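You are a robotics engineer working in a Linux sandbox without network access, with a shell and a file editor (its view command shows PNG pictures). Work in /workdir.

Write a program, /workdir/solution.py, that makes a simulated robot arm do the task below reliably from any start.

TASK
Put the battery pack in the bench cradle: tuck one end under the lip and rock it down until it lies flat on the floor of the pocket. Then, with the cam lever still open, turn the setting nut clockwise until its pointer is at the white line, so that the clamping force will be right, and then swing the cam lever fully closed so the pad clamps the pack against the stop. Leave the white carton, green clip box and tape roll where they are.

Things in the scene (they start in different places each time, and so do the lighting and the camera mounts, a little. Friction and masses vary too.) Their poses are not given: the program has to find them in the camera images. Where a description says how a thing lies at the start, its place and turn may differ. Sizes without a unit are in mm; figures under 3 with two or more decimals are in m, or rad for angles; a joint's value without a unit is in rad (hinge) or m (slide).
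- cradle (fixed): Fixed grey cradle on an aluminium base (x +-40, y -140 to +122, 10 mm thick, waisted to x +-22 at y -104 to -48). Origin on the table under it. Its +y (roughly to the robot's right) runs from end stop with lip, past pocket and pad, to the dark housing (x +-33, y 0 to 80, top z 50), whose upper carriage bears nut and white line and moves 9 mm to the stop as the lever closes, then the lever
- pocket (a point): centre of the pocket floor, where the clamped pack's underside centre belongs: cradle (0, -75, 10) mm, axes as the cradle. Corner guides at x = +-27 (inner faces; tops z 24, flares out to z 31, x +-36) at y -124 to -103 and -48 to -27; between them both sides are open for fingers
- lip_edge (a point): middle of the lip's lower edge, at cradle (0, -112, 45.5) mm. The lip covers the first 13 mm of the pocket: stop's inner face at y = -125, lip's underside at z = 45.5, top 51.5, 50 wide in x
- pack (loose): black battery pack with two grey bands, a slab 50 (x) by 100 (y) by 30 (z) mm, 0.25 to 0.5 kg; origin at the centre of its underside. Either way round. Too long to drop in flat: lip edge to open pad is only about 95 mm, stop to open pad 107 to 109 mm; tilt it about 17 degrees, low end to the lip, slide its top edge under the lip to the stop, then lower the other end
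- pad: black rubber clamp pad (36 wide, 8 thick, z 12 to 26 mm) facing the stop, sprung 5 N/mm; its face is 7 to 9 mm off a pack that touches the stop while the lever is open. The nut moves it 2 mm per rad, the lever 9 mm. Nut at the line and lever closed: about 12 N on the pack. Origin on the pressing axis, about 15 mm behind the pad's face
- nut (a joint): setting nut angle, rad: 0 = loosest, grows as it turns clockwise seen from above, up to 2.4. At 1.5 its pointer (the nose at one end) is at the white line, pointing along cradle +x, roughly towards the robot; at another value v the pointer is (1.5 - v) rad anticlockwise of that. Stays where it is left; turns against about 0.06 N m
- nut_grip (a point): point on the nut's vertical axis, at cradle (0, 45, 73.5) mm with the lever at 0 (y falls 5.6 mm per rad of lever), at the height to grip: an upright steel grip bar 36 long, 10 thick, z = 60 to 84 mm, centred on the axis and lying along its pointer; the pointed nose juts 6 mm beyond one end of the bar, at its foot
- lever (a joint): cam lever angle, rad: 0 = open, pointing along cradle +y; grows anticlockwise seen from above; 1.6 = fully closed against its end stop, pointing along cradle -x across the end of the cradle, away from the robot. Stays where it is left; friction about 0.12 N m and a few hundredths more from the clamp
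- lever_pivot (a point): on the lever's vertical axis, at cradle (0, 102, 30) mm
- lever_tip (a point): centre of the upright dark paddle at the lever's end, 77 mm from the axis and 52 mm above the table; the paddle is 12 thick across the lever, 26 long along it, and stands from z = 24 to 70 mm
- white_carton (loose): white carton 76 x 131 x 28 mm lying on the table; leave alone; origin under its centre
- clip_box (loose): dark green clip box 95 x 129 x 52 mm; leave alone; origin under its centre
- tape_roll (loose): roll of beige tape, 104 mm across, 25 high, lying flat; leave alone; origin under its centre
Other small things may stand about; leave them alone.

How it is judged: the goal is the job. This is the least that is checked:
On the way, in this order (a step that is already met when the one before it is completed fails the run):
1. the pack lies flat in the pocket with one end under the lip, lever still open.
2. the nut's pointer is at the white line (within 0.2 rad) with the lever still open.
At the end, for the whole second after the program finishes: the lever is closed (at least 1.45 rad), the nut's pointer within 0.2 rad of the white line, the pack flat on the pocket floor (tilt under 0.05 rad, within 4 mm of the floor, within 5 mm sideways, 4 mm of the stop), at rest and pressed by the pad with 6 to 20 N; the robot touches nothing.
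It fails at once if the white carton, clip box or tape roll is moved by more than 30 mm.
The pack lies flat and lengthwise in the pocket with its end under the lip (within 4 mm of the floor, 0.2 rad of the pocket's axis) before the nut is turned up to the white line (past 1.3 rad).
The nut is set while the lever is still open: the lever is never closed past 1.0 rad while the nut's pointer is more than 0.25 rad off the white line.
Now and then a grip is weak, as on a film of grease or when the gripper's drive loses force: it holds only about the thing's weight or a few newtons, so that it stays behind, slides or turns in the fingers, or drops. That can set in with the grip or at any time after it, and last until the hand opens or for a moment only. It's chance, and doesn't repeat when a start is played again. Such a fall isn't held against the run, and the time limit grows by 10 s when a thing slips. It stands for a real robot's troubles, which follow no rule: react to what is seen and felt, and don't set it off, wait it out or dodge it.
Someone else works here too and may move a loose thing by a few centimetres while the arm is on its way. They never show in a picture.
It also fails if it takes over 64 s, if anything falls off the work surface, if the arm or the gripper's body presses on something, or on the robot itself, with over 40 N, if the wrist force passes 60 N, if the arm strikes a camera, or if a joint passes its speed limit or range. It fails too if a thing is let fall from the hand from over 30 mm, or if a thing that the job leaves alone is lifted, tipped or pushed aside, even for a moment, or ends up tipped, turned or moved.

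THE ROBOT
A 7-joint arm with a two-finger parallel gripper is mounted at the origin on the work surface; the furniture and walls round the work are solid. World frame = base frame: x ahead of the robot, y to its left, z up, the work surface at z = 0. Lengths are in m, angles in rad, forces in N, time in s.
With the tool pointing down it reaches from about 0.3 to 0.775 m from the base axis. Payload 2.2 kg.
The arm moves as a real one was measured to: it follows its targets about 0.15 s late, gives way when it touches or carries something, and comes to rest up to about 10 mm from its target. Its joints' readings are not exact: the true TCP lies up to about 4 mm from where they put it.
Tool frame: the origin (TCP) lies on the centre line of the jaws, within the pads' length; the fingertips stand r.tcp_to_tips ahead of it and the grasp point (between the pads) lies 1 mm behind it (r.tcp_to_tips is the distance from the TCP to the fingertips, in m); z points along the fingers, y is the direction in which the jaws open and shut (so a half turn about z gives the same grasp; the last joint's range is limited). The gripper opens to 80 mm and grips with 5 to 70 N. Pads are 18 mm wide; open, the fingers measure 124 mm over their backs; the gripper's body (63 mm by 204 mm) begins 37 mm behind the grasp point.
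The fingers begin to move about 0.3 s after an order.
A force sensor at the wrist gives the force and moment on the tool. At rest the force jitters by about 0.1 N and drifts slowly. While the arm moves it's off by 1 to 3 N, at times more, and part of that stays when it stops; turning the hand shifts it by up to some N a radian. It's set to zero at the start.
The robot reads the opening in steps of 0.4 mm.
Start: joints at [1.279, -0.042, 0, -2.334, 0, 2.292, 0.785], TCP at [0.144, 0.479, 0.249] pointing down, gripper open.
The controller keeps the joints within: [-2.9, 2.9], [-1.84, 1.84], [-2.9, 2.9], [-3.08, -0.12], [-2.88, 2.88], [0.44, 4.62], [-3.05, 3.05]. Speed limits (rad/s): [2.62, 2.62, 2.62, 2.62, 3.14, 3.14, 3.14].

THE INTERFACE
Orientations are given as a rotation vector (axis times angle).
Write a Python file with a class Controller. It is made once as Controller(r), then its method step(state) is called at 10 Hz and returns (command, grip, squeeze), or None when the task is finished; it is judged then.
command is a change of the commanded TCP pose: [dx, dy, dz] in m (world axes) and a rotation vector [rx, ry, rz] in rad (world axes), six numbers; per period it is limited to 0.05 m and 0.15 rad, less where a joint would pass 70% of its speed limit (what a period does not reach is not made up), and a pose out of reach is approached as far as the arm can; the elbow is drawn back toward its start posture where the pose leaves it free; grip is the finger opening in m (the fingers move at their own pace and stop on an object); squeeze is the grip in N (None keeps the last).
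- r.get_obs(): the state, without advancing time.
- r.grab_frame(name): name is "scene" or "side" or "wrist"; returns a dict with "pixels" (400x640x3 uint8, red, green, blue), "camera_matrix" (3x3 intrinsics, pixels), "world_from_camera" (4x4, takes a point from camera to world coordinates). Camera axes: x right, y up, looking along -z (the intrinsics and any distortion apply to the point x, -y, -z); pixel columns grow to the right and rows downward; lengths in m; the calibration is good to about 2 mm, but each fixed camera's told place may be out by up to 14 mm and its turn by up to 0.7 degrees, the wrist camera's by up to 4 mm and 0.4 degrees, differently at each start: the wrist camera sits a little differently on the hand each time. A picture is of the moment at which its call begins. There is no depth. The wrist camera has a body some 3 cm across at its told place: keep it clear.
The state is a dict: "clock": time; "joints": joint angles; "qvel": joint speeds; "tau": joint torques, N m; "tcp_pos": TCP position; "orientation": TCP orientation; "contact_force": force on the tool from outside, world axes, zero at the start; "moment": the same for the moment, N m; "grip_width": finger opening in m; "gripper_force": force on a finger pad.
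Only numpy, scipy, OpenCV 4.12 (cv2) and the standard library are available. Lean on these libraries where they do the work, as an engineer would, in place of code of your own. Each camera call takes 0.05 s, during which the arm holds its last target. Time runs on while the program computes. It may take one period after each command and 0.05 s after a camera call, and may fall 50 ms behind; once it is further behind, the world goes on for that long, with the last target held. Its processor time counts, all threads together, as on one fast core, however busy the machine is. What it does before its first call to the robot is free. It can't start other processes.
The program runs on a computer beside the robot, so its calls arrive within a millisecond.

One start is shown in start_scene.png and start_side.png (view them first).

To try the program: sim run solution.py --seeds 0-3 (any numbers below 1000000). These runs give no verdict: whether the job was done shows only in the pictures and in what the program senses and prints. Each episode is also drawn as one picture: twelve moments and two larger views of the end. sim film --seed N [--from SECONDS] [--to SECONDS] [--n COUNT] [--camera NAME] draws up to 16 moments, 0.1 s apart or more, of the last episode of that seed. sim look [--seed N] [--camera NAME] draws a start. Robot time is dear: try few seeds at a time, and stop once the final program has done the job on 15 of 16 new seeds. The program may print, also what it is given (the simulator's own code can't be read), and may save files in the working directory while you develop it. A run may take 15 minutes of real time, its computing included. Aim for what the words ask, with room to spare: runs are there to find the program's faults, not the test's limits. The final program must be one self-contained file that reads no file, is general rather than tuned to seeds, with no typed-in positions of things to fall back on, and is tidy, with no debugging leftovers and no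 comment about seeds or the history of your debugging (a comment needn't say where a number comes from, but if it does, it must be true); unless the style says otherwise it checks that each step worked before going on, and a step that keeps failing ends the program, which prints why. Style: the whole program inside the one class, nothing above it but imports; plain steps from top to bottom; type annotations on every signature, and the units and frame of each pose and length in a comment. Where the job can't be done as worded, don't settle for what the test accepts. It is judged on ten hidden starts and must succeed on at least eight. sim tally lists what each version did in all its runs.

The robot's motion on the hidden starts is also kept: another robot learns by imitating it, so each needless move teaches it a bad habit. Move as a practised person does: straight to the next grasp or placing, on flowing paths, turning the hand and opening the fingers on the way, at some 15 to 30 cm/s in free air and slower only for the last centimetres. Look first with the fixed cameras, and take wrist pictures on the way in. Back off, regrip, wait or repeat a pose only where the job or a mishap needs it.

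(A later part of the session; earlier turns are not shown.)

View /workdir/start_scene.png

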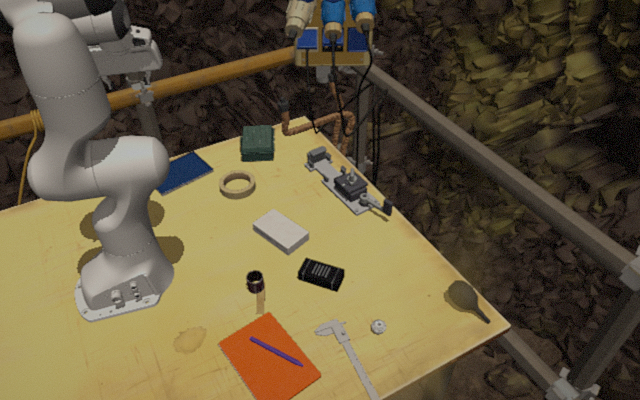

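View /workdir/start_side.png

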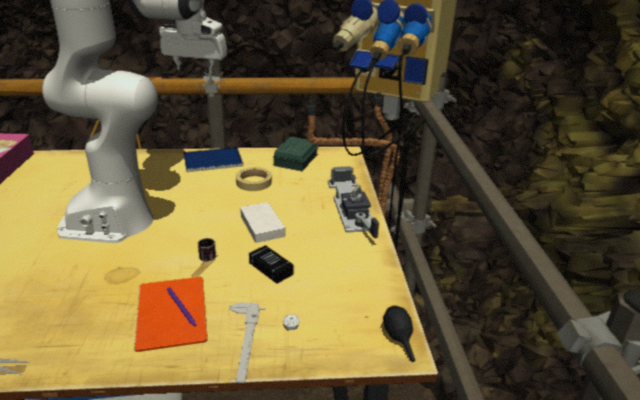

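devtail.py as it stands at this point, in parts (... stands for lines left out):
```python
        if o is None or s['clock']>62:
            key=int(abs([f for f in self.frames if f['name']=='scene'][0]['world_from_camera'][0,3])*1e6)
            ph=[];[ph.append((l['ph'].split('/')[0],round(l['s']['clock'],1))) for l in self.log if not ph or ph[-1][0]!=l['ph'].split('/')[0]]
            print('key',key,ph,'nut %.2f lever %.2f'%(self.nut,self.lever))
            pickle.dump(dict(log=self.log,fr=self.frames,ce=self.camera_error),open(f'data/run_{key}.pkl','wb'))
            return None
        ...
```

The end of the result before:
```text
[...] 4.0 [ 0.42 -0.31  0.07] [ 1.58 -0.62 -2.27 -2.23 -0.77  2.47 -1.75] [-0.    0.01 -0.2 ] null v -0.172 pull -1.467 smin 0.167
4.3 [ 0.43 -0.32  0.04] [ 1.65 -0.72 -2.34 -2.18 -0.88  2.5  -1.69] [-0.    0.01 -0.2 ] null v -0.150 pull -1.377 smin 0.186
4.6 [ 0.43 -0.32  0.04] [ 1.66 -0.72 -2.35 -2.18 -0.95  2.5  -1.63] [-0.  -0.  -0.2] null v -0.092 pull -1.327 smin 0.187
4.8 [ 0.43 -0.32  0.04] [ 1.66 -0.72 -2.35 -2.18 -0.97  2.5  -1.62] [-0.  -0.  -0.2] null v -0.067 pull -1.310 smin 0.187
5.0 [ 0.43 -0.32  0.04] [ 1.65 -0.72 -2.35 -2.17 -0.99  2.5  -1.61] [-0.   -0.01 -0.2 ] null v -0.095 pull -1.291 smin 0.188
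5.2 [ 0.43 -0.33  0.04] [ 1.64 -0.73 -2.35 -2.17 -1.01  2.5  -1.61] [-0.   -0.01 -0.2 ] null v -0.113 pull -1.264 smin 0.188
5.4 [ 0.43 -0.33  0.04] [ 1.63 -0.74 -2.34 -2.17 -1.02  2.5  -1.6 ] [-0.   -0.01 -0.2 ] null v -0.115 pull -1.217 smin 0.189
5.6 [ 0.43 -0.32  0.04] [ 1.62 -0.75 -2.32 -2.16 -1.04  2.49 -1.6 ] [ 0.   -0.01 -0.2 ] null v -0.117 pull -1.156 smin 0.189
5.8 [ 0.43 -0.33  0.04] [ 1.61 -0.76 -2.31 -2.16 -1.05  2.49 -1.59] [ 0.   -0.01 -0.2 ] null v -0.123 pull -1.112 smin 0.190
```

```bash
cd /workdir; cat > t5.py <<'E'
from ik import *
from solution import Controller
from scipy.interpolate import BSpline
class Fake:
    def __init__(s,d): s.d=d
    def get_obs(s): return s.d['s']
    def grab_frame(s,n): return s.d[n]
if not os.path.exists('data/lay.pkl'):
    Ls=[]
    for d in starts():
        c=Controller(Fake(d));c.survey();Ls.append((c.cradle,c.pack))
    pickle.dump(Ls,open('data/lay.pkl','wb'))
Ls=pickle.load(open('data/lay.pkl','rb'));c=Controller(None)
def run(q,poses,speed):
    start=fk(q)[0];co=np.array([c.offset(p,start) for p in [start]+poses]);k=np.r_[0,0,np.linspace(0,1,len(co)-1),1,1]
    pts=BSpline(k,co,2)(np.linspace(0,1,300));L=np.r_[0,np.cumsum(np.linalg.norm(np.diff(pts,axis=0)*[1,1,1,.18,.18,.18],axis=1))]
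    sm=1;vm=0;hose=1;q3=0;q7=0
    for s in np.arange(0,L[-1]+.02,.01):
        G=c.shifted(start,np.array([np.interp(s,L,x) for x in pts.T]));q0=q
        for it in range(2):
            T,J=fk(q);Ji=np.linalg.pinv(J);q=q+Ji@c.offset(G,T)+(it==0)*(np.eye(7)-Ji@J)@(np.eye(7)[2]*-q[2])*.8*.01/speed
        sm=min(sm,np.linalg.svd(J)[1][-1]);vm=max(vm,(abs(q-q0)/.01*speed*1.5/np.array([2.62]*4+[3.14]*3)).max());hose=min(hose,np.hypot(G[0,3]-.485,G[1,3]-.22));q3=min(q3,q[2]);q7=max(q7,abs(q[6]))
    return q,(sm,vm,hose,q3,q7)
for r1,r2 in ((0,0),(.46,.46),(.48,.50),(.48,.54),(.52,.52)):
    out=[]
    for C,P in Ls:
        P=c.handier_way_round(P);g=c.hand_at(P,(0,0,.021));S=fk(Q0)[0];b0=1.279;b1=np.arctan2(P[1,3],P[0,3]);o=c.offset(c.raised(g,.17),S);via=[]
        for f,r in((.35,r1),(.7,r2)):
            V=c.shifted(S,o*f);b=b0+(b1-b0)*f
            if r: V[:2,3]=r*np.cos(b),r*np.sin(b)
            V[2,3]=.25 if f<.5 else .22;via.append(V)
        q,a=run(Q0,via+[c.raised(g,.17),c.raised(g,.06),c.raised(g,.02),g],.3);out.append(a)
        if r1==0 and abs(P[0,3]-.445)<.001: print(q,a)
    out=np.array(out);print(r1,r2,'min',out.min(0),'max',out.max(0))
# body clearance to paddle / nut for a centred grasp
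for C,P in Ls:
    pts=np.array([(x,y,0) for x in(-6,6) for y in(166,192)]+[(18*np.cos(a),45+18*np.sin(a),0) for a in np.arange(0,6.3,.5)])/1e3
    pts=np.vstack([pts,c.apply(c.pose((0,.102,0),(0,0,.2)),pts[:4]-(0,.102,0))])
    l=abs(c.apply(np.linalg.inv(P)@C,pts))[:,:2]-(.102,.0315);bulb=abs(c.apply(np.linalg.inv(P),(.61,-.40,0)))[:2]-(.102,.0315)
    print(int(np.max(l,1).min()*1e3),int(np.linalg.norm(np.maximum(bulb,0))*1e3-30),end=' | ')
E
python3 t5.py
```

```text
[-0.1379  0.7155 -0.52   -2.0417  0.6666  2.5863 -2.7731] (np.float64(0.04398661981059967), np.float64(1.537225874955051), np.float64(0.23464454296161222), np.float64(-1.2623753360495904), np.float64(2.775461628352342))
0 0 min [ 0.0241  0.4549  0.1396 -1.4577  0.785 ] max [ 0.1714  5.3553  0.2387 -0.4937  3.0115]
0.46 0.46 min [ 0.1068  0.4172  0.089  -0.7446  0.785 ] max [ 0.1784  0.716   0.1048 -0.4601  2.8037]
0.48 0.5 min [ 0.1203  0.3904  0.0588 -0.6443  0.785 ] max [ 0.1833  0.6201  0.0828 -0.4404  2.7562]
0.48 0.54 min [ 0.1254  0.366   0.0376 -0.5768  0.785 ] max [ 0.1849  0.5622  0.0742 -0.4245  2.7236]
0.52 0.52 min [ 0.1256  0.375   0.0313 -0.573   0.785 ] max [ 0.1851  0.5716  0.0522 -0.4262  2.7202]
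70 110 | 11 161 | 36 83 | 65 111 | 43 102 | 82 80 | 47 128 | 59 201 | 49 57 | 13 80 | -18 -20 | 52 66 | 19 39 | 44 228 | 9 121 | 81 87 | 16 0 | 106 88 | 2 165 | 18 134 | 114 203 | 1 118 | -17 41 | -24 97 |
```

```bash
cd /workdir; cat > ed.py <<'E'
import re
def sub(a,b,n=1):
    s=open('solution.py').read();assert s.count(a)>=1,a;assert n==0 or s.count(a)==n,(s.count(a),a);open('solution.py','w').write(s.replace(a,b))
def meth(name,new):
    s=open('solution.py').read();m=re.search(r'    def %s\(.*?(?=\n    def |\n    # -----|\Z)'%name,s,re.S);assert m,name
    open('solution.py','w').write(s[:m.start()]+new.strip('\n')+'\n'+s[m.end():])
E
cat > e1.py <<'E'
from ed import *
meth('pick_pack','''
    def pick_pack(self) -> Steps:
        """Goes to the pack, following it with the wrist camera, and grips it by its sides."""
        self.opening, self.squeeze = self.PACK_OPENING, 60.0
        self.pack = self.handier_way_round(self.pack)
        self.choose_grasp()
        arc = self.arc_to(self.pack @ self.grasp)

        def route() -> Controller.Route:
            grasp = self.pack @ self.grasp
            return [*arc, (self.raised(grasp, 0.16), self.FAST), (self.raised(grasp, 0.06), self.BRISK),
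                    (self.raised(grasp, 0.02), 0.09), (grasp, self.SLOW)]

        def watch() -> bool:
            away = np.linalg.norm(self.tcp()[:3, 3] - self.pack[:3, 3])
            if 0.05 < away < 0.3 and self.in_sight(self.pack, (0, -0.02, 0.03)):
                if self.sight_pack(self.look()) and away > 0.1:
                    self.choose_grasp()
            elif not self.cradle_seen and self.in_sight(self.cradle, [(0, -0.12, 0.05), (0, 0.05, 0.05)]):
                self.sight_cradle(self.look(), self.pack_boxes(self.pack))
            return False

        if not (yield from self.travel(route, watch)):
            return False
        yield from self.close_fingers()
        self.held = np.linalg.inv(self.tcp()) @ self.pack
        self.held[1, 3] = 0
        return abs(self.state["grip_width"] - 0.05) < 0.004
''')
sub('''    # ------------------------------------------------------------------ moving
''','''    def choose_grasp(self) -> None:
        """Grips as near upright and central as the gripper's body allows beside the nut, housing and paddle."""
        tops = np.vstack([self.apply(frame, (self.EDGES + np.eye(3).repeat(4, 0) * end) * half)
                          for frame, half, _, _ in self.fixture_boxes() for end in (-1, 1)])

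        def merit(shift: float, pitch: float) -> float:
            local = self.apply(np.linalg.inv(self.pack @ grasp(shift, pitch)), tops)
            room = np.maximum((np.abs(local[:, :2]) - (0.032, 0.102)).max(1), local[:, 2] + 0.038).min()
            return min(room, 0.008) - 0.1 * abs(shift) - 0.01 * abs(pitch)

        def grasp(shift: float, pitch: float) -> np.ndarray:
            return self.pose((0, shift, self.PACK_GRIP_Z), (pitch, 0, 0)) @ self.HAND

        options = [(shift, pitch) for shift in (0, -0.007, 0.007, -0.014, 0.014) for pitch in (0, -0.15, 0.15, -0.3, 0.25)]
        self.grasp = grasp(*max(options, key=lambda option: merit(*option)))

    def arc_to(self, goal: Pose) -> Route:
        """Corners that sweep a long way round the base at arm's length; cutting across would twist the shoulder."""
        first, last = (np.arctan2(pose[1, 3], pose[0, 3]) for pose in (self.aim, goal))
        if abs(last - first) < 1.0:
            return []
        arc = []
        for share, drop in ((0.35, 0.0), (0.7, 0.02)):
            corner, bearing = self.shifted(self.aim, share * self.offset(goal, self.aim)), first + share * (last - first)
            corner[:3, 3] = self.ARC_RADIUS * np.cos(bearing), self.ARC_RADIUS * np.sin(bearing), self.aim[2, 3] - drop
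            arc.append((corner, self.FAST))
        return arc

    # ------------------------------------------------------------------ moving
''')
sub("    PERIOD, LAG = 0.1, 0.14\n","    PERIOD, LAG = 0.1, 0.14\n    ARC_RADIUS = 0.47\n")
sub("0.021, 0.075, 0.058, 0.118","0.022, 0.075, 0.058, 0.118")
sub("        self.held = np.eye(4) ","        self.grasp = np.eye(4)  # TCP pose chosen for gripping, pack frame\n        self.held = np.eye(4) ")
sub("            if watch():\n","            if watch() or np.linalg.norm(self.state[\"contact_force\"] - self.free_force) > 22:\n")
sub("np.diff(points[:, :6]) if False else ","")
sub('''        limits = np.array([0.012] * 3 + [0.06] * 3)
        self.trim = np.clip(self.trim + 0.3 * error / (1 + (self.speed / 0.1) ** 2), -limits, limits)
''','''        usual = np.array([0.015] * 3 + [0.1] * 3)
        small = np.clip(error, -usual, usual)
        self.trim += 0.3 * (small / (1 + (self.speed / 0.1) ** 2) + error - small)
''')
sub('''        if share > 0.6:
            self.camera_error''','''        self.mount, self.lens = np.linalg.inv(view.tcp) @ view.pose, view.matrix
        if share > 0.6:
            self.camera_error''')
sub('''            if cradle_share > 0.55 and pack_share > 0.85:
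''','''            if cradle_share > 0.55 and pack_share > 0.85:
                self.sight_lever(view, 0, 0.3)
''')
sub('''        if not self.in_picture(view, self.apply(self.pack, (0, -0.02, 0.03))):
            return False
''','')
sub("def sight_lever(self, view: SimpleNamespace)","def sight_lever(self, view: SimpleNamespace, low: float, high: float)")
sub("np.linspace(1.0, 1.65, 14)","np.arange(low, high, 0.05)")
sub("self.sight_lever(self.look())","self.sight_lever(self.look(), 1.0, 1.66)")
sub("if share < 0.5 or count < 20:\n            return False\n        self.lever","if share < 0.5 or count < 20:\n            return False\n        self.lever")
sub('''        return ((pixels > 3) & (pixels < np.array(view.rgb.shape[1::-1]) - 4)).all(-1)
''','''        return ((pixels > 3) & (pixels < (636, 396))).all(-1)

    def in_sight(self, frame: Pose, points: Sequence[Any]) -> bool:
        """Whether a wrist picture taken now would hold these points of a frame."""
        view = SimpleNamespace(pose=self.tcp() @ self.mount, matrix=self.lens)
        return bool(self.in_picture(view, self.apply(frame, points)).all())
''')
E
python3 e1.py; cat > t6.py <<'E'
from h import *
from solution import Controller
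class Fake:
    def __init__(s,d): s.d=d
    def get_obs(s): return s.d['s']
    def grab_frame(s,n): return s.d[n]
for i,d in enumerate(starts()):
    c=Controller(Fake(d));c.survey();c.pack=c.handier_way_round(c.pack);t=time.time();c.choose_grasp();t=time.time()-t
    tops = np.vstack([c.apply(frame, (c.EDGES + np.eye(3).repeat(4, 0) * end) * half) for frame, half, _, _ in c.fixture_boxes() for end in (-1, 1)])
    local = c.apply(np.linalg.inv(c.pack @ c.grasp), tops);room = np.maximum((np.abs(local[:, :2]) - (0.032, 0.102)).max(1), local[:, 2] + 0.038).min()
    print(i,int(abs(d['scene']['world_from_camera'][0,3])*1e6),xy(c.cradle),'lever %.2f'%c.lever,'shift %.3f pitch %.2f room %.1f'%(c.grasp[1,3],c.grasp[1,2],room*1e3),'%.3f'%t)
E
python3 t6.py; bash go.sh 1; python3 an.py 16741 0 40
```

```text
0 2037 [599.823 -57.281   0.      3.179] lever 0.19 shift 0.000 pitch 0.00 room 44.3 0.007
1 10118 [576.439 -15.914   0.      2.97 ] lever 0.09 shift 0.000 pitch 0.00 room 18.8 0.004
2 16741 [ 561.121 -148.143    0.       3.314] lever 0.09 shift 0.000 pitch 0.00 room 39.5 0.006
3 2890 [459.638 -15.551   0.      2.939] lever -0.00 shift 0.000 pitch 0.00 room 41.7 0.005
4 7829 [459.798  39.9     0.      3.054] lever 0.05 shift 0.000 pitch 0.00 room 43.4 0.004
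5 16718 [554.212   5.292   0.      3.099] lever 0.05 shift 0.000 pitch 0.00 room 76.0 0.004
6 7670 [ 572.108 -151.311    0.       2.975] lever 0.18 shift 0.000 pitch 0.00 room 29.2 0.004
7 18961 [568.608 -49.434   0.      3.019] lever 0.06 shift 0.000 pitch 0.00 room 52.4 0.004
8 16161 [574.463 -65.325   0.      2.993] lever 0.20 shift 0.000 pitch 0.00 room 66.1 0.004
9 11247 [578.239 -22.897   0.      3.251] lever 0.14 shift 0.000 pitch 0.00 room 16.0 0.005
10 17045 [ 457.495 -137.287    0.       2.954] lever 0.05 shift 0.014 pitch -0.30 room 8.1 0.005
11 13159 [ 597.608 -113.966    0.       3.258] lever 0.05 shift 0.000 pitch 0.00 room 53.4 0.005
12 11932 [474.702  11.879   0.      3.008] lever 0.21 shift 0.000 pitch 0.00 room 19.3 0.005
13 2267 [597.364 -40.328   0.      3.036] lever 0.15 shift 0.000 pitch 0.00 room 17.3 0.005
14 412 [585.546  19.945   0.      3.286] lever 0.15 shift 0.000 pitch 0.00 room 8.7 0.005
15 24130 [519.576 -19.531   0.      2.944] lever 0.20 shift 0.000 pitch 0.00 room 81.3 0.005
16 9225 [601.496 -98.081   0.      3.093] lever 0.08 shift 0.000 pitch 0.00 room 16.5 0.005
17 3945 [467.654 -42.756   0.      3.067] lever 0.09 shift 0.000 pitch 0.00 room 106.4 0.005
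18 97 [542.008 -42.664   0.      2.964] lever 0.06 shift 0.007 pitch 0.00 room 10.5 0.005
19 4504 [582.823 -97.316   0.      2.961] lever 0.11 shift 0.000 pitch 0.00 room 23.3 0.005
20 15483 [593.108 -50.608   0.      3.144] lever 0.13 shift 0.000 pitch 0.00 room 65.9 0.005
21 8769 [592.455 -47.556   0.      2.978] lever 0.14 shift -0.014 pitch 0.00 room 10.7 0.005
22 26511 [440.204   8.149   0.      3.2  ] lever 0.04 shift -0.014 pitch 0.25 room -4.8 0.005
23 11489 [459.308  46.261   0.      2.978] lever 0.16 shift 0.014 pitch -0.30 room -0.7 0.005
seed 1: ran (19.7 s, 0.05 s of it while the program computed)
  peaks (forces smoothed over 0.04 s; joint_speed as a share of its limit): {'wrist_N': 16.1, 'joint_speed': 0.54}
  printed:
    key 16741 [('pick_pack', 0.0), ('insert_pack', 5.2), ('set_nut', 10.1), ('close_lever', 14.3), ('', 18.3)] nut 1.50 lever 1.55
seed 1 drawn, picture: /workdir/pics/film_29_1.png
1 run
 0.00 pick_pack/travel       tcp[ 304.2 -688.1  248.3] e[  11.0  -13.7    0.0][    0     0   -21] trim[   0.0    0.0    0.0] F[   0.0    0.0    0.0] w80.5 g0 v0.11 cpu0.291
 0.00       calibrate_wrist_camera [ 141.8  477.8  250.4 1279.0   -2.5    0.0] 0.92 117
 0.05       survey [ 561.1 -148.2    0.0 3314.0    0.0    0.0] 0.99 314
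 0.05       survey [ 445.3 -368.3    0.0  851.0    0.0    0.0] 1.00 116
 0.05       sight_lever [ 576.6 -248.7    0.0 3403.0    0.0    0.0] 0.88 98
 0.20 pick_pack/travel       tcp[ 304.1 -688.0  248.3] e[  10.8  -13.6   -0.0][    0    -0   -22] trim[   0.0   -0.0    0.0] F[   0.7   -0.5    0.2] w80.5 g0 v0.18 cpu0.005
 0.30 pick_pack/travel       tcp[ 299.7 -684.2  246.8] e[  17.4  -23.7   -1.5][    3    -2   -43] trim[  -0.1    0.2    0.1] F[   1.7   -1.3    0.6] w80.5 g0 v0.25 cpu0.006
 0.40 pick_pack/travel       tcp[ 287.0 -672.7  244.0] e[  19.8  -31.7   -4.2][    9    -6   -64] trim[  -0.1    0.4    0.2] F[   0.4   -0.5    1.0] w80.5 g0 v0.30 cpu0.006
 0.50 pick_pack/travel       tcp[ 270.0 -655.4  242.5] e[  20.4  -37.8   -5.6][   13   -11   -83] trim[   0.0    0.6    0.4] F[   0.0   -2.6    0.9] w74.5 g0 v0.30 cpu0.005
 0.60 pick_pack/travel       tcp[ 251.3 -633.2  242.6] e[  18.9  -39.3   -5.3][   13   -15   -93] trim[   0.2    0.8    0.5] F[  -0.2   -1.2    0.0] w68.8 g0 v0.30 cpu0.006
 0.70 pick_pack/travel       tcp[ 233.0 -608.1  243.6] e[  17.4  -38.1   -4.1][   13   -17   -98] trim[   0.4    0.9    0.7] F[  -1.1   -0.2   -1.8] w68.0 g0 v0.30 cpu0.004
 0.80 pick_pack/travel       tcp[ 216.3 -582.4  244.6] e[  17.0  -36.8   -2.9][   12   -18   -99] trim[   0.5    1.0    0.8] F[   0.1    0.7    0.4] w68.0 g0 v0.30 cpu0.004
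 0.90 pick_pack/travel       tcp[ 201.0 -557.1  245.1] e[  17.5  -36.1   -2.0][   11   -19   -99] trim[   0.7    1.0    0.8] F[  -0.2   -0.6   -0.1] w68.0 g0 v0.30 cpu0.005
 1.00 pick_pack/travel       tcp[ 186.2 -531.9  245.2] e[  17.8  -35.9   -1.5][   11   -21   -98] trim[   0.8    1.1    0.9] F[  -0.3    0.4    1.6] w68.0 g0 v0.30 cpu0.006
 1.10 pick_pack/travel       tcp[ 171.6 -506.5  245.0] e[  17.7  -35.9   -1.1][   10   -22   -97] trim[   0.9    1.1    0.9] F[   1.5   -0.8   -0.1] w68.0 g0 v0.30 cpu0.006
 1.20 pick_pack/travel       tcp[ 157.4 -480.8  244.7] e[  17.1  -36.0   -0.8][    9   -23   -97] trim[   0.9    1.1    1.0] F[  -0.5   -0.4   -1.0] w68.0 g0 v0.30 cpu0.006
 1.30 pick_pack/travel       tcp[ 143.9 -454.7  244.3] e[  16.3  -36.3   -0.4][    9   -24   -96] trim[   1.0    1.1    1.0] F[   0.2   -0.4    2.0] w68.0 g0 v0.30 cpu0.005
 1.40 pick_pack/travel       tcp[ 131.2 -428.4  243.8] e[  15.2  -36.8   -0.1][    7   -24   -95] trim[   1.0    1.1    1.1] F[  -1.9   -1.0   -0.6] w68.0 g0 v0.30 cpu0.004
 1.50 pick_pack/travel       tcp[ 119.5 -401.6  243.1] e[  13.7  -37.4    0.3][    5   -23   -94] trim[   1.1    1.0    1.1] F[  -0.6   -0.3   -0.4] w68.0 g0 v0.30 cpu0.005
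 1.60 pick_pack/travel       tcp[ 109.3 -374.4  242.4] e[  12.0  -38.0    0.7][    3   -23   -93] trim[   1.1    1.0    1.1] F[   0.0   -3.3   -1.9] w68.0 g0 v0.30 cpu0.005
 1.70 pick_pack/travel       tcp[ 100.8 -346.7  241.6] e[  10.1  -38.7    1.3][   -0   -21   -91] trim[   1.1    1.0    1.1] F[   0.7   -0.0   -0.7] w68.0 g0 v0.30 cpu0.006
 1.80 pick_pack/travel       tcp[  94.2 -318.5  240.8] e[   7.6  -39.4    2.2][   -3   -20   -89] trim[   1.1    1.0    1.1] F[   0.1   -2.2    2.0] w68.0 g0 v0.30 cpu0.006
 1.90 pick_pack/travel       tcp[  89.6 -289.9  239.9] e[   4.8  -40.0    3.2][   -6   -19   -87] trim[   1.0    0.9    1.1] F[  -1.5   -1.5    1.7] w68.0 g0 v0.30 cpu0.006
 2.00 pick_pack/travel       tcp[  87.0 -261.0  238.9] e[   3.2  -40.3    4.3][   -9   -18   -85] trim[   1.0    0.9    1.1] F[  -1.0   -1.0   -1.0] w68.0 g0 v0.30 cpu0.004
 2.10 pick_pack/travel       tcp[  86.3 -232.2  237.7] e[   2.7  -40.6    5.5][  -12   -16   -83] trim[   0.9    0.9    1.0] F[  -1.0   -1.1   -0.2] w68.0 g0 v0.30 cpu0.004
 2.20 pick_pack/travel       tcp[  87.1 -203.6  236.5] e[   2.7  -41.2    7.0][  -16   -13   -81] trim[   0.8    0.9    0.9] F[  -2.5   -2.0   -1.7] w68.0 g0 v0.30 cpu0.004
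 2.30 pick_pack/travel       tcp[  89.1 -175.1  234.6] e[   3.1  -41.9    7.9][  -20    -8   -78] trim[   0.7    1.0    0.8] F[  -2.9   -1.1    0.5] w68.0 g0 v0.30 cpu0.004
 2.40 pick_pack/travel       tcp[  86.2 -150.9  231.9] e[   3.4  -42.6    7.9][  -20    -3   -75] trim[   0.5    1.0    0.7] F[  -1.0    0.5    1.9] w68.0 g0 v0.30 cpu0.067
 2.40       sight_cradle [ 557.4 -152.2   -0.3 3325.0    0.0    0.0] 0.91 175
 2.55 pick_pack/travel       tcp[  91.5 -110.7  227.8] e[   2.9  -45.8    8.8][  -12     1   -72] trim[   0.2    1.1    0.6] F[  -0.4   -1.0   -1.1] w68.0 g0 v0.30 cpu0.005
 2.65 pick_pack/travel       tcp[  94.3  -86.2  225.4] e[   0.9  -50.1   10.0][   -7     3   -65] trim[  -0.0    1.2    0.4] F[  -2.0   -3.2    1.6] w68.0 g0 v0.30 cpu0.005
 2.75 pick_pack/travel       tcp[  99.7  -53.4  222.1] e[   0.7  -45.9   10.4][   -7     4   -62] trim[  -0.3    1.4    0.3] F[  -0.6   -0.2    2.6] w68.0 g0 v0.30 cpu0.005
 2.85 pick_pack/travel       tcp[ 106.3  -21.7  218.5] e[   0.7  -42.6   10.9][   -8     6   -61] trim[  -0.6    1.4    0.1] F[  -1.5   -0.1    0.1] w68.0 g0 v0.30 cpu0.006
 2.95 pick_pack/travel       tcp[ 112.3    6.1  215.0] e[  -0.4  -43.2   11.6][   -9     7   -58] trim[  -0.8    1.6   -0.1] F[   1.2   -0.6    0.3] w68.0 g0 v0.30 cpu0.094
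 2.95       sight_pack [ 443.1 -373.6   -1.0 4013.0    0.0    0.0] 1.00 98
 2.95       sight_pack [ 443.1 -373.7   -1.1 4013.0    0.0    0.0] 1.00 98
 3.10 pick_pack/travel       tcp[ 121.0   43.1  209.2] e[  -4.5  -50.7   14.4][   -9     6   -73] trim[  -1.1    1.7   -0.2] F[  -0.6   -0.8   -0.4] w68.0 g0 v0.30 cpu0.058
 3.10       sight_pack [ 443.1 -374.4   -2.1 4014.0    0.0    0.0] 1.00 116
 3.25 pick_pack/travel       tcp[ 131.4   81.1  202.5] e[  -4.9  -53.7   19.6][   -8     7   -67] trim[  -1.3    2.2   -0.5] F[  -1.9   -2.7   -1.4] w68.0 g0 v0.29 cpu0.059
 3.25       sight_pack [ 443.1 -374.5   -2.8 4014.0    0.0    0.0] 1.00 116
 3.40 pick_pack/travel       tcp[ 145.1  124.2  193.4] e[  -0.9  -48.0   27.8][   -4     9   -63] trim[  -1.6    2.6   -0.9] F[  -0.7    0.7    0.5] w68.0 g0 v0.26 cpu0.062
 3.40       sight_pack [ 443.1 -373.8   -2.7 4012.0    0.0    0.0] 1.00 116
 3.55 pick_pack/travel       tcp[ 154.8  160.5  178.2] e[   2.4  -35.7   40.8][   -2     4   -41] trim[  -2.1    3.2   -1.6] F[   0.4   -0.9   -0.4] w68.0 g0 v0.21 cpu0.049
 3.55       sight_pack [ 443.0 -373.2   -2.2 4013.0    0.0    0.0] 1.00 116
 3.70 pick_pack/travel       tcp[ 160.2  185.1  150.6] e[   7.5  -11.4   44.7][   -5    -5    -6] trim[  -2.7    4.0   -2.6] F[   0.3    0.7   -0.8] w68.0 g0 v0.17 cpu0.057
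 3.70       sight_pack [ 442.9 -372.8   -1.5 4018.0    0.0    0.0] 1.00 116
 3.85 pick_pack/travel       tcp[ 159.7  190.5  113.1] e[   7.0   -5.6   32.3][  -12   -17     6] trim[  -3.4    4.7   -3.3] F[  -1.3   -1.9   -2.3] w68.0 g0 v0.14 cpu0.054
 3.85       sight_pack [ 442.9 -373.0   -1.1 4018.0    0.0    0.0] 1.00 116
 4.00 pick_pack/travel       tcp[ 156.0  189.0   81.8] e[   3.3   -7.2   21.2][  -12   -23    19] trim[  -3.9    5.7   -3.5] F[  -0.7   -2.4   -1.9] w68.0 g0 v0.11 cpu0.051
 4.00       sight_pack [ 442.9 -372.8   -0.5 4018.0    0.0    0.0] 1.00 116
 4.15 pick_pack/travel       tcp[ 155.0  190.6   61.4] e[   2.3   -5.6   16.1][  -10   -22    21] trim[  -4.3    6.7   -3.6] F[  -1.3   -1.2   -0.1] w68.0 g0 v0.08 cpu0.047
 4.15       sight_pack [ 442.9 -372.6   -0.3 4017.0    0.0    0.0] 1.00 100
 4.30 pick_pack/travel       tcp[ 155.0  192.7   46.8] e[   2.3   -3.3   13.5][   -9   -17    20] trim[  -4.8    7.4   -3.9] F[  -1.5   -1.6   -0.4] w68.0 g0 v0.07 cpu0.005
 4.40 pick_pack/travel       tcp[ 154.5  193.5   38.7] e[   1.8   -2.5   11.9][   -9   -13    18] trim[  -5.2    8.0   -4.0] F[  -0.7   -1.9    1.4] w68.0 g0 v0.05 cpu0.005
 4.50 pick_pack/close_finger tcp[ 153.7  193.9   30.3] e[   1.0   -2.1    8.3][   -8    -8    17] trim[  -5.5    8.7   -4.3] F[  -1.2   -2.2    0.7] w68.0 g0 v0.00 cpu0.002
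 4.60 pick_pack/close_finger tcp[ 153.0  194.7   23.4] e[   0.3   -1.2    1.4][   -6    -3    15] trim[  -5.6    9.0   -4.2] F[  -1.7   -1.1    0.1] w68.0 g0 v0.00 cpu0.002
 4.70 pick_pack/close_finger tcp[ 152.0  196.1   19.7] e[  -0.6    0.1   -2.3][   -5     4    12] trim[  -5.4    9.0   -3.5] F[  -1.0   -0.9   -1.0] w68.0 g0 v0.00 cpu0.001
 4.80 pick_pack/close_finger tcp[ 150.8  197.5   19.3] e[  -1.8    1.5   -2.7][   -4    12     8] trim[  -4.9    8.5   -2.7] F[  -1.1   -1.6    0.2] w68.0 g0 v0.00 cpu0.002
 4.90 pick_pack/close_finger tcp[ 149.9  198.6   19.3] e[  -2.7    2.6   -2.7][   -4    17     7] trim[  -4.1    7.8   -1.9] F[  -0.8   -1.4    0.3] w62.0 g0 v0.00 cpu0.002
 5.00 pick_pack/close_finger tcp[ 149.8  199.0   19.0] e[  -2.8    3.1   -3.0][   -3    16     6] trim[  -3.2    6.8   -1.0] F[  -0.5   -1.1    0.3] w52.2 g0 v0.00 cpu0.001
 5.10 pick_pack/close_finger tcp[ 149.9  199.1   18.9] e[  -2.8    3.2   -3.1][   -2    12     5] trim[  -2.4    5.9   -0.0] F[  -0.4   -2.4    1.7] w49.5 g60 v0.00 cpu0.002
 5.20 insert_pack/travel     tcp[ 149.8  199.1   19.0] e[  -2.8    3.1   -3.0][    0     7     4] trim[  -2.0    5.4    0.4] F[  -0.4   -2.2    1.5] w49.5 g60 v0.10 cpu0.053 pk[ 152.6  270.9   -9.8    5.4    1.5  694.6]
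 5.20       sight_held [   0.2   -4.3  -18.9    0.9   -5.8   -1.6] 0.98 79
 5.20       sight_cradle [ 557.4 -152.2   -0.3 3325.0    0.0    0.0] 0.00 0
 5.35 insert_pack/travel     tcp[ 149.7  199.1   19.3] e[  -3.0    3.1  -18.4][    2     1     1] trim[  -1.7    5.2    0.6] F[  -1.3   -1.4   -2.1] w49.5 g60 v0.17 cpu0.053 pk[ 152.5  270.9   -9.5    7.0   -4.7  692.8]
 5.35       sight_held [   0.2   -4.2  -18.8    2.4   -6.3   -0.8] 0.98 79
 5.35       sight_cradle [ 557.4 -152.2   -0.3 3325.0    0.0    0.0] 0.00 0
 5.50 insert_pack/travel     tcp[ 148.3  201.5   25.3] e[  -4.3    5.6  -37.2][   12     0    -0] trim[  -1.5    4.8    1.4] F[  -0.5   -1.1   -4.9] w49.5 g60 v0.19 cpu0.054 pk[ 151.2  273.6   -3.5   15.4  -10.2  692.0]
 5.50       sight_held [   0.2   -4.3  -18.8    1.1   -6.7   -0.5] 0.98 79
 5.50       sight_cradle [ 557.4 -152.2   -0.3 3325.0    0.0    0.0] 0.00 0
 5.65 insert_pack/travel     tcp[ 143.5  205.5   46.4] e[  -8.8   10.3  -44.9][   29    13     3] trim[  -1.1    4.4    2.1] F[  -2.5   -1.2   -5.5] w49.5 g60 v0.24 cpu0.067 pk[ 146.1  277.8   17.5   36.5   -4.1  692.7]
 5.65       sight_held [   0.1   -4.3  -18.8    1.5   -7.2    0.1] 0.98 79
 5.65       sight_cradle [ 557.6 -152.4   -0.1 3325.0    0.0    0.0] 1.00 13
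 5.80 insert_pack/travel     tcp[ 141.3  205.8   78.3] e[  -2.8   33.9  -32.4][   30    21    90] trim[  -0.7    4.1    2.5] F[  -1.3    0.0   -2.9] w49.5 g60 v0.28 cpu0.062 pk[ 143.7  278.2   49.4   39.7    4.6  687.7]
 5.80       sight_held [   0.2   -4.3  -18.8    1.9   -7.6   -0.7] 0.98 79
 5.80       sight_cradle [ 557.3 -152.3   -0.3 3325.0    0.0    0.0] 0.94 30
 5.95 insert_pack/travel     tcp[ 136.0  188.6  103.6] e[   4.3   49.6  -12.8][   18    25   160] trim[  -0.5    3.5    2.7] F[   1.2   -0.0   -2.7] w49.5 g60 v0.30 cpu0.058 pk[ 138.2  260.6   74.6   26.2   13.0  626.7]
 5.95       sight_held [   0.2   -4.3  -18.9   -0.3   -7.9   -1.0] 0.98 79
 5.95       sight_cradle [ 556.6 -152.1    0.2 3325.0    0.0    0.0] 0.93 65
 6.10 insert_pack/travel     tcp[ 123.3  149.6  112.2] e[   3.6   45.9   -5.8][    4    21   194] trim[  -0.2    3.2    2.8] F[  -0.9   -2.3   -2.2] w49.5 g60 v0.30 cpu0.061 pk[ 125.2  221.0   83.2    8.9   12.2  523.6]
 6.10       sight_held [   0.2   -4.2  -19.0   -0.6   -8.3   -1.0] 0.98 79
 6.10       sight_cradle [ 556.8 -152.4    0.1 3325.0    0.0    0.0] 1.00 100
 6.25 insert_pack/travel     tcp[ 111.7  107.2  111.3] e[   6.1   38.8   -6.5][  -23     3   200] trim[   0.0    3.1    3.1] F[  -1.6   -3.6   -2.3] w49.5 g60 v0.29 cpu0.063 pk[ 113.6  178.2   82.4  -10.7   -2.2  397.0]
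 6.25       sight_held [   0.3   -4.2  -18.9    0.1   -8.6   -0.9] 0.98 79
 6.25       sight_cradle [ 557.1 -152.4    0.1 3326.0    0.0    0.0] 0.97 95
 6.40 insert_pack/travel     tcp[ 100.4   71.4  112.2] e[  13.0   37.2   -6.2][  -51   -12   175] trim[   0.2    3.0    3.3] F[  -1.3   -3.2   -3.0] w49.5 g60 v0.27 cpu0.064 pk[ 102.0  142.2   83.3  -10.1  -14.0  266.2]
 6.40       sight_held [   0.3   -4.2  -18.9    0.6   -9.0   -1.0] 0.98 79
 6.40       sight_cradle [ 557.4 -152.7   -0.8 3325.0    0.0    0.0] 0.99 123
< truncated lines 119-174 >
...    7.1   12.3  245.2   11.5   -3.3]
10.05 set_nut/travel         tcp[  -1.5  -70.8   40.5] e[  -1.3   -0.3   -0.5][    8    12     0] trim[   0.4   -6.0    4.7] F[  -1.3   -0.8    0.8] w55.9 g0 v0.07 cpu0.005
10.15 set_nut/travel         tcp[  -2.1  -73.2   41.1] e[  -1.9   -2.8   -6.9][    3    14     2] trim[   0.6   -5.7    4.7] F[  -0.6   -0.9    0.6] w65.0 g0 v0.14 cpu0.005
10.25 set_nut/travel         tcp[  -3.4  -73.8   43.9] e[  -3.2   -3.3  -18.1][    1    19     5] trim[   0.8   -5.5    4.8] F[  -0.7   -0.9   -0.1] w67.7 g0 v0.17 cpu0.005
10.35 set_nut/travel         tcp[  -5.6  -72.5   52.1] e[  -5.4   -2.1  -26.8][    1    26     5] trim[   1.2   -5.3    5.1] F[  -0.9   -0.1   -0.4] w68.0 g0 v0.19 cpu0.005
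10.45 set_nut/travel         tcp[  -7.8  -71.1   67.1] e[  -7.5   -0.7  -30.9][    1    29     4] trim[   1.5   -5.3    5.3] F[  -0.6   -0.6    1.1] w68.0 g0 v0.23 cpu0.004
10.55 set_nut/travel         tcp[  -9.1  -70.5   87.3] e[  -9.0   -8.9  -28.1][   17    25    53] trim[   1.9   -5.3    5.4] F[  -0.6    0.1   -0.9] w68.0 g0 v0.26 cpu0.055
10.55       sight_cradle [ 557.4 -153.5   -0.3 3323.0    0.0    0.0] 0.94 156
10.70 set_nut/travel         tcp[  -7.3  -63.5  117.2] e[  -6.8  -27.8   -6.5][   56    11   165] trim[   2.2   -5.2    5.3] F[  -0.6   -1.7    2.9] w68.0 g0 v0.24 cpu0.053
10.70       sight_cradle [ 557.0 -153.5   -0.2 3323.0    0.0    0.0] 0.89 172
10.85 set_nut/travel         tcp[   1.3  -41.4  130.3] e[   1.7  -30.5    5.1][   65     3   197] trim[   2.0   -4.9    5.0] F[   1.0   -2.8    2.6] w68.0 g0 v0.21 cpu0.085
10.85       sight_cradle [ 556.8 -153.0   -0.4 3324.0    0.0    0.0] 0.93 109
10.85       sight_nut [ 562.9 -198.7   -0.4 4353.0    0.0    0.0] 0.61 22
11.00 set_nut/travel         tcp[   8.2  -14.7  134.6] e[   8.7  -25.9   10.1][   67     8   131] trim[   1.4   -4.6    4.3] F[   0.6    1.9    1.2] w62.0 g0 v0.18 cpu0.083
11.00       sight_cradle [ 556.6 -153.4   -0.7 3324.0    0.0    0.0] 0.94 108
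11.00       sight_nut [ 567.5 -199.3   -0.7 2432.0    0.0    0.0] 0.31 11
11.15 set_nut/travel         tcp[   9.9    7.5  135.8] e[  10.3  -23.8   14.7][   59     5   103] trim[   0.4   -4.3    3.2] F[  -0.6    0.3   -0.1] w47.2 g0 v0.14 cpu0.089
11.15       sight_cradle [ 556.4 -153.5   -0.7 3324.0    0.0    0.0] 0.97 122
11.15       sight_nut [ 564.4 -199.2   -0.7 4431.0    0.0    0.0] 0.27 6
11.30 set_nut/travel         tcp[   9.7   27.6  131.3] e[  10.0  -17.3   20.3][   45     6    85] trim[  -1.2   -3.6    1.7] F[   0.7   -0.7    1.0] w36.7 g0 v0.10 cpu0.098
11.30       sight_cradle [ 556.1 -153.1   -0.7 3324.0    0.0    0.0] 0.99 120
11.30       sight_nut [ 566.4 -198.7   -0.7 4128.0    0.0    0.0] 0.58 21
11.45 set_nut/travel         tcp[   9.2   41.6  120.4] e[   9.3   -3.1   24.0][    9    -4   122] trim[  -3.1   -3.0   -0.2] F[   0.0    1.9   -0.1] w35.9 g0 v0.07 cpu0.091
11.45       sight_cradle [ 555.9 -153.0   -0.8 3325.0    0.0    0.0] 0.99 122
11.45       sight_nut [ 565.1 -198.5   -0.8 4856.0    0.0    0.0] 0.48 22
11.60 set_nut/travel         tcp[   9.0   42.2  103.4] e[   9.0   -2.4   18.3][  -12    -1   148] trim[  -5.1   -2.4   -1.8] F[   2.0   -0.2   -0.5] w35.9 g0 v0.06 cpu0.108
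11.60       sight_cradle [ 555.9 -152.9   -0.6 3325.0    0.0    0.0] 0.99 116
11.60       sight_nut [ 566.0 -198.3   -0.6 4799.0    0.0    0.0] 0.36 16
11.75 set_nut/travel         tcp[   6.3   39.1   89.1] e[   6.5   -5.6   12.5][  -25    -9    80] trim[  -7.0   -0.7   -2.9] F[   0.1    0.5    0.1] w35.9 g0 v0.02 cpu0.070
11.75       sight_cradle [ 555.7 -152.8   -0.6 3324.0    0.0    0.0] 0.88 114
11.75       sight_nut [ 565.2 -196.5   -0.6 4105.0    0.0    0.0] 0.36 9
11.90 set_nut/close_fingers/ tcp[   4.0   39.8   79.4] e[   4.0   -4.7    4.4][  -26   -15    24] trim[  -8.3    0.7   -3.8] F[   0.5   -0.6    0.8] w35.9 g0 v0.00 cpu0.002
12.00 set_nut/close_fingers/ tcp[   2.2   41.0   75.7] e[   2.2   -3.5    0.7][  -22   -14     2] trim[  -8.9    1.8   -3.8] F[  -0.3    1.2   -0.8] w35.9 g0 v0.00 cpu0.002
12.10 set_nut/close_fingers/ tcp[  -0.0   42.2   74.3] e[  -0.0   -2.3   -0.7][  -17    -9   -14] trim[  -8.9    2.5   -3.6] F[  -0.6   -0.3   -1.1] w35.9 g0 v0.00 cpu0.002
12.20 set_nut/close_fingers/ tcp[  -1.7   43.0   74.2] e[  -1.7   -1.5   -0.8][  -13    -3   -24] trim[  -8.4    2.9   -3.3] F[   0.3   -0.3    0.0] w35.9 g0 v0.00 cpu0.003
12.30 set_nut/close_fingers/ tcp[  -2.8   43.6   74.5] e[  -2.8   -0.9   -0.5][  -11     3   -28] trim[  -7.6    3.2   -3.2] F[   0.2   -0.1    0.3] w29.9 g0 v0.00 cpu0.003
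12.40 set_nut/close_fingers/ tcp[  -3.3   44.3   74.6] e[  -3.3   -0.2   -0.4][  -10     7   -29] trim[  -6.6    3.3   -3.1] F[   0.4    0.5    0.4] w20.4 g0 v0.00 cpu0.002
12.50 set_nut/close_fingers/ tcp[  -3.1   43.4   74.3] e[  -3.1   -1.1   -0.7][  -12     7   -25] trim[  -3.2    2.7   -0.5] F[  18.1   -7.8   19.3] w10.6 g9 v0.00 cpu0.001
12.60 set_nut/travel         tcp[  -2.4   43.0   74.3] e[  -2.4   -1.5   -0.7][  -10     5   -18] trim[  -2.5    2.9   -0.1] F[   3.4   -3.3    6.2] w9.8 g30 v0.07 cpu0.005
12.70 set_nut/travel         tcp[  -2.3   43.1   74.4] e[  -2.3   -1.4   -0.6][   -9     5    23] trim[  -2.2    3.0    0.0] F[   2.2   -3.7    4.0] w9.8 g30 v0.14 cpu0.005
12.80 set_nut/travel         tcp[  -2.3   43.1   74.4] e[  -2.3   -1.4   -0.6][   -9     5    87] trim[  -2.1    3.0    0.1] F[   1.1   -3.7    3.5] w9.8 g30 v0.21 cpu0.005
12.90 set_nut/travel         tcp[  -2.3   43.2   74.4] e[  -2.3   -1.3   -0.6][   -9     6   159] trim[  -2.0    3.1    0.1] F[  -0.5   -3.4    2.4] w9.8 g30 v0.28 cpu0.004
13.00 set_nut/travel         tcp[  -2.4   43.2   74.4] e[  -2.4   -1.3   -0.6][   -9     6   236] trim[  -1.9    3.1    0.1] F[   0.8   -1.8    1.7] w9.8 g30 v0.29 cpu0.005
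13.10 set_nut/travel         tcp[  -2.4   43.4   74.5] e[  -2.4   -1.1   -0.5][   -7     7   285] trim[  -1.8    3.2    0.1] F[  -0.9   -4.3   -0.8] w9.8 g30 v0.21 cpu0.005
13.20 set_nut/travel         tcp[  -2.5   43.5   74.5] e[  -2.5   -1.0   -0.5][   -5     9   268] trim[  -1.5    3.3    0.1] F[  -3.0   -1.8   -3.5] w9.8 g30 v0.14 cpu0.005
13.30 set_nut/travel         tcp[  -2.5   43.7   74.5] e[  -2.5   -0.8   -0.5][   -2    10   210] trim[  -1.1    3.4    0.1] F[  -3.9   -2.4   -3.9] w9.8 g30 v0.07 cpu0.005
13.40 set_nut/travel         tcp[  -2.6   43.8   74.6] e[  -2.6   -0.7   -0.4][   -0    10   138] trim[  -0.4    3.6   -0.0] F[  -2.6   -1.0   -4.6] w9.8 g30 v0.02 cpu0.005
13.50 set_nut/travel         tcp[  -2.6   43.9   74.6] e[  -2.6   -0.6   -0.4][    2     9    75] trim[   0.3    3.7   -0.1] F[  -2.4   -1.7   -4.5] w9.8 g30 v0.03 cpu0.005
13.60 set_nut/hold           tcp[  -2.6   44.0   74.5] e[  -2.6   -0.5   -0.5][    2    10    40] trim[   1.0    3.9    0.0] F[  -2.5   -1.6   -3.2] w9.8 g30 v0.00 cpu0.001
13.70 set_nut/hold           tcp[  -2.6   44.0   74.5] e[  -2.6   -0.5   -0.5][    2    10    17] trim[   1.8    4.0    0.2] F[  -2.1   -2.2   -2.6] w9.8 g30 v0.00 cpu0.001
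13.80 set_nut/hold           tcp[  -2.6   44.0   74.4] e[  -2.6   -0.5   -0.6][    2    10     6] trim[   2.6    4.1    0.3] F[  -2.2   -2.3   -1.1] w9.8 g30 v0.00 cpu0.002
13.90 set_nut/open_fingers/h tcp[  -2.5   44.1   74.4] e[  -2.5   -0.4   -0.6][    2    10    -2] trim[   3.3    4.3    0.5] F[  -2.6   -2.9   -1.2] w9.8 g30 v0.00 cpu0.002
14.00 set_nut/open_fingers/h tcp[  -2.5   44.1   74.4] e[  -2.5   -0.4   -0.6][    2    10    -8] trim[   4.1    4.4    0.7] F[  -3.1   -3.3   -1.2] w9.8 g30 v0.00 cpu0.001
14.10 set_nut/open_fingers/h tcp[  -2.5   44.1   74.4] e[  -2.5   -0.4   -0.6][    2    10   -12] trim[   4.8    4.5    0.9] F[  -2.7   -3.8    0.1] w9.8 g30 v0.00 cpu0.002
14.20 set_nut/open_fingers/h tcp[  -2.4   44.1   74.4] e[  -2.4   -0.4   -0.6][    2    10   -13] trim[   5.6    4.6    1.1] F[  -3.5   -3.9    1.2] w9.8 g30 v0.00 cpu0.002
14.30 close_lever/travel     tcp[   0.5   46.9   73.5] e[   0.5    2.4   -1.5][    5     5   -13] trim[   5.5    4.1    1.4] F[   1.0   -0.6    0.3] w16.3 g0 v0.07 cpu0.008
14.40 close_lever/travel     tcp[   4.2   50.9   72.6] e[   4.1    6.0   -9.4][    8    -1   -12] trim[   5.0    3.5    1.6] F[   2.0   -0.1    0.1] w25.7 g0 v0.14 cpu0.007
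14.50 close_lever/travel     tcp[   4.6   52.9   74.2] e[   3.7    3.9  -21.0][   11    -0   -10] trim[   4.7    2.8    2.0] F[   2.3   -1.2   -2.1] w34.0 g0 v0.17 cpu0.007
14.60 close_lever/travel     tcp[   2.2   54.9   82.4] e[  -0.8   -5.0  -25.1][   18     9    -7] trim[   4.6    2.3    2.5] F[   0.5   -1.3   -1.5] w35.9 g0 v0.18 cpu0.009
14.70 close_lever/travel     tcp[   2.7   57.5   94.7] e[  -3.5  -18.1  -20.2][   15    10    -8] trim[   4.6    2.1    2.9] F[  -0.1   -5.5   -4.6] w35.9 g2 v0.19 cpu0.072
14.70       sight_nut [ 562.0 -196.0   -0.6 3282.0    0.0    0.0] 0.60 21
14.85 close_lever/travel     tcp[   7.5   75.9  113.9] e[  -4.4  -27.9   -5.0][   21    17   -23] trim[   4.5    2.1    3.0] F[   1.3   -0.8    2.8] w35.9 g0 v0.22 cpu0.078
14.85       sight_nut [ 562.4 -195.9   -0.6 3329.0    0.0    0.0] 0.70 37
15.00 close_lever/travel     tcp[  18.4  103.5  123.6] e[  -0.1  -33.2    6.3][   22    18   -34] trim[   4.2    2.1    2.8] F[   1.1    0.9    1.8] w35.9 g0 v0.25 cpu0.007
15.10 close_lever/travel     tcp[  26.1  123.6  126.5] e[   2.7  -37.3   15.2][   23    18   -35] trim[   3.8    2.1    2.4] F[   2.3   -0.1    1.1] w35.9 g0 v0.25 cpu0.007
15.20 close_lever/travel     tcp[  34.0  149.0  125.2] e[   7.1  -29.0   30.4][   26    15   -35] trim[   3.0    2.3    1.6] F[   2.8    1.3   -0.5] w35.9 g0 v0.18 cpu0.006
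15.30 close_lever/travel     tcp[  40.9  171.1  114.7] e[  14.4   -8.0   38.1][   27     8   -35] trim[   1.5    2.3    0.4] F[   2.8    0.5    0.6] w35.9 g0 v0.14 cpu0.007
15.40 close_lever/travel     tcp[  43.8  179.3   94.2] e[  20.3    0.1   31.3][   15    -6   -46] trim[  -0.6    2.3   -0.7] F[   1.8    2.2    1.2] w29.9 g0 v0.14 cpu0.008
15.50 close_lever/travel     tcp[  39.2  176.5   72.6] e[  24.5   -3.2   14.6][    1   -18   -80] trim[  -1.6    2.5   -1.0] F[   2.0   -0.1   -1.6] w20.4 g0 v0.18 cpu0.008
15.60 close_lever/travel     tcp[  27.7  172.9   59.4] e[  23.3   -7.1    1.4][   -3   -17  -132] trim[  -2.1    2.8   -1.0] F[   2.9   -0.5   -2.0] w10.2 g0 v0.22 cpu0.008
15.70 close_lever/travel     tcp[  13.1  173.2   56.9] e[  17.8   -6.7   -1.1][    5    -7  -185] trim[  -2.4    3.2   -1.0] F[   2.0    0.9   -2.3] w1.9 g0 v0.22 cpu0.008
15.80 close_lever/travel     tcp[   1.7  174.8   58.3] e[  15.0   -4.0    0.3][   13     2  -216] trim[  -2.5    3.4   -1.0] F[   2.7   -0.9   -2.5] w0.4 g1 v0.22 cpu0.007
15.90 close_lever/travel     tcp[  -5.8  174.8   58.4] e[  16.1   -2.0    0.4][   13     2  -228] trim[  -2.6    3.7   -1.1] F[   3.6   -0.9   -2.3] w0.4 g1 v0.22 cpu0.009
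16.00 close_lever/travel     tcp[ -13.5  174.0   58.6] e[  16.6    0.0    0.6][   12     2  -234] trim[  -2.9    3.9   -1.1] F[   3.1    0.8   -0.7] w0.4 g1 v0.22 cpu0.009
16.10 close_lever/travel     tcp[ -21.7  172.0   58.6] e[  16.2    1.9    0.6][   10     1  -236] trim[  -3.0    4.0   -1.2] F[   5.4    0.1   -1.8] w0.4 g1 v0.22 cpu0.008
16.20 close_lever/travel     tcp[ -29.9  169.0   58.6] e[  15.4    3.5    0.6][    9     0  -236] trim[  -3.2    4.2   -1.2] F[   5.1   -1.5   -0.6] w0.4 g1 v0.22 cpu0.006
16.30 close_lever/travel     tcp[ -37.8  165.0   58.6] e[  14.4    5.0    0.6][    8    -1  -236] trim[  -3.4    4.3   -1.2] F[   3.6   -1.7   -0.1] w0.4 g1 v0.22 cpu0.007
16.40 close_lever/travel     tcp[ -45.2  160.5   58.6] e[  13.1    6.7    0.6][    8    -2  -236] trim[  -3.6    4.4   -1.3] F[   3.5   -0.7    0.0] w0.4 g1 v0.22 cpu0.007
16.50 close_lever/travel     tcp[ -52.0  155.5   58.6] e[  11.8    8.6    0.6][    8    -3  -236] trim[  -3.8    4.4   -1.3] F[   4.2    0.8   -0.5] w0.4 g1 v0.22 cpu0.007
16.60 close_lever/travel     tcp[ -58.2  149.9   58.5] e[  10.2   10.4    0.5][    8    -3  -237] trim[  -3.9    4.4   -1.3] F[   3.5    0.8   -0.7] w0.4 g1 v0.22 cpu0.006
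16.70 close_lever/travel     tcp[ -63.8  143.6   58.5] e[   8.2   12.0    0.5][    8    -3  -236] trim[  -4.1    4.3   -1.4] F[   2.4    0.8   -0.1] w0.4 g1 v0.18 cpu0.005
16.80 close_lever/travel     tcp[ -68.5  136.9   58.4] e[   5.7   12.0    0.4][    8    -3  -216] trim[  -4.3    4.1   -1.4] F[   2.6    0.9    0.1] w0.4 g1 v0.14 cpu0.005
16.90 close_lever/travel     tcp[ -72.3  130.8   58.4] e[   3.5   11.1    0.4][    9    -4  -184] trim[  -4.5    3.6   -1.5] F[   1.9    1.9   -0.1] w0.4 g1 v0.10 cpu0.008
17.00 close_lever/travel     tcp[ -75.1  126.2   58.4] e[   1.8   10.2    0.4][    8    -5  -149] trim[  -4.5    2.7   -1.6] F[   2.4    1.4    1.0] w0.4 g1 v0.07 cpu0.007
17.10 close_lever/travel     tcp[ -77.2  122.8   58.4] e[   0.3    9.4    0.4][    8    -4  -117] trim[  -4.3    1.2   -1.7] F[   1.5    1.1   -0.2] w0.4 g1 v0.02 cpu0.009
17.20 close_lever/travel     tcp[ -78.9  119.6   58.3] e[  -1.2    7.0    0.3][    5    -3   -79] trim[  -3.8   -0.3   -1.7] F[   1.0    1.0   -0.6] w0.4 g1 v0.02 cpu0.009
17.30 close_lever/hold       tcp[ -79.9  117.3   58.1] e[  -2.1    4.9    0.1][    2    -3   -44] trim[  -3.1   -1.6   -1.8] F[   0.6    1.5    0.7] w0.4 g1 v0.00 cpu0.003
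17.40 close_lever/hold       tcp[ -80.3  116.2   57.9] e[  -2.5    3.8   -0.1][    1    -2   -17] trim[  -2.3   -2.7   -1.7] F[   0.3    1.9    1.2] w0.4 g1 v0.00 cpu0.002
17.50 close_lever/hold       tcp[ -80.4  115.8   57.8] e[  -2.7    3.4   -0.2][    0    -2     3] trim[  -1.5   -3.7   -1.7] F[  -0.7    1.4    1.8] w0.4 g1 v0.00 cpu0.002
17.60 close_lever/travel     tcp[ -80.6  115.3   57.7] e[  -2.8    2.9   -0.3][   -0    -2    15] trim[  -1.0   -4.3   -1.6] F[  -0.6    1.6    2.7] w0.4 g1 v0.07 cpu0.005
17.70 close_lever/travel     tcp[ -80.7  114.6   57.5] e[  -2.9   -3.5   -3.5][   -1    -3    33] trim[  -0.7   -4.5   -1.6] F[  -0.8    3.0    3.1] w0.4 g2 v0.14 cpu0.004
17.80 close_lever/travel     tcp[ -80.4  115.2   57.7] e[  -2.6   -8.1  -16.0][    0    -3    44] trim[  -0.4   -4.5   -1.4] F[  -1.0   -0.7   -0.5] w0.4 g0 v0.16 cpu0.005
17.90 close_lever/travel     tcp[ -80.3  117.9   60.9] e[  -2.5   -7.8  -28.6][    3     0    44] trim[  -0.2   -4.2   -0.7] F[  -1.3   -1.6   -1.4] w0.4 g0 v0.16 cpu0.004
18.00 close_lever/travel     tcp[ -81.4  123.2   72.9] e[  -3.7   -3.4  -32.5][   10     9    36] trim[   0.4   -3.9    1.1] F[  -0.5   -0.4   -0.7] w0.4 g0 v0.08 cpu0.005
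18.10 close_lever/travel     tcp[ -82.2  126.7   91.5] e[  -4.5   -0.1  -22.1][   13    13    29] trim[   1.7   -4.0    3.2] F[  -1.8   -0.2    0.2] w0.4 g0 v0.03 cpu0.005
18.20 close_lever/travel     tcp[ -82.1  127.4  109.5] e[  -4.4    0.7   -6.8][   11    12    23] trim[   2.9   -4.3    3.5] F[  -1.6   -0.6    1.9] w0.4 g0 v0.03 cpu0.005
18.30                        tcp[ -80.9  127.0  119.7] e[  -3.1    0.3    1.7][    5     8    17] trim[   2.9   -4.3    3.5] F[  -1.2   -1.1    1.3] w0.4 g0 v0.00 cpu0.081
18.30       sight_lever [ 574.1 -251.1   -0.6 4874.0    0.0    0.0] 0.59 65
```

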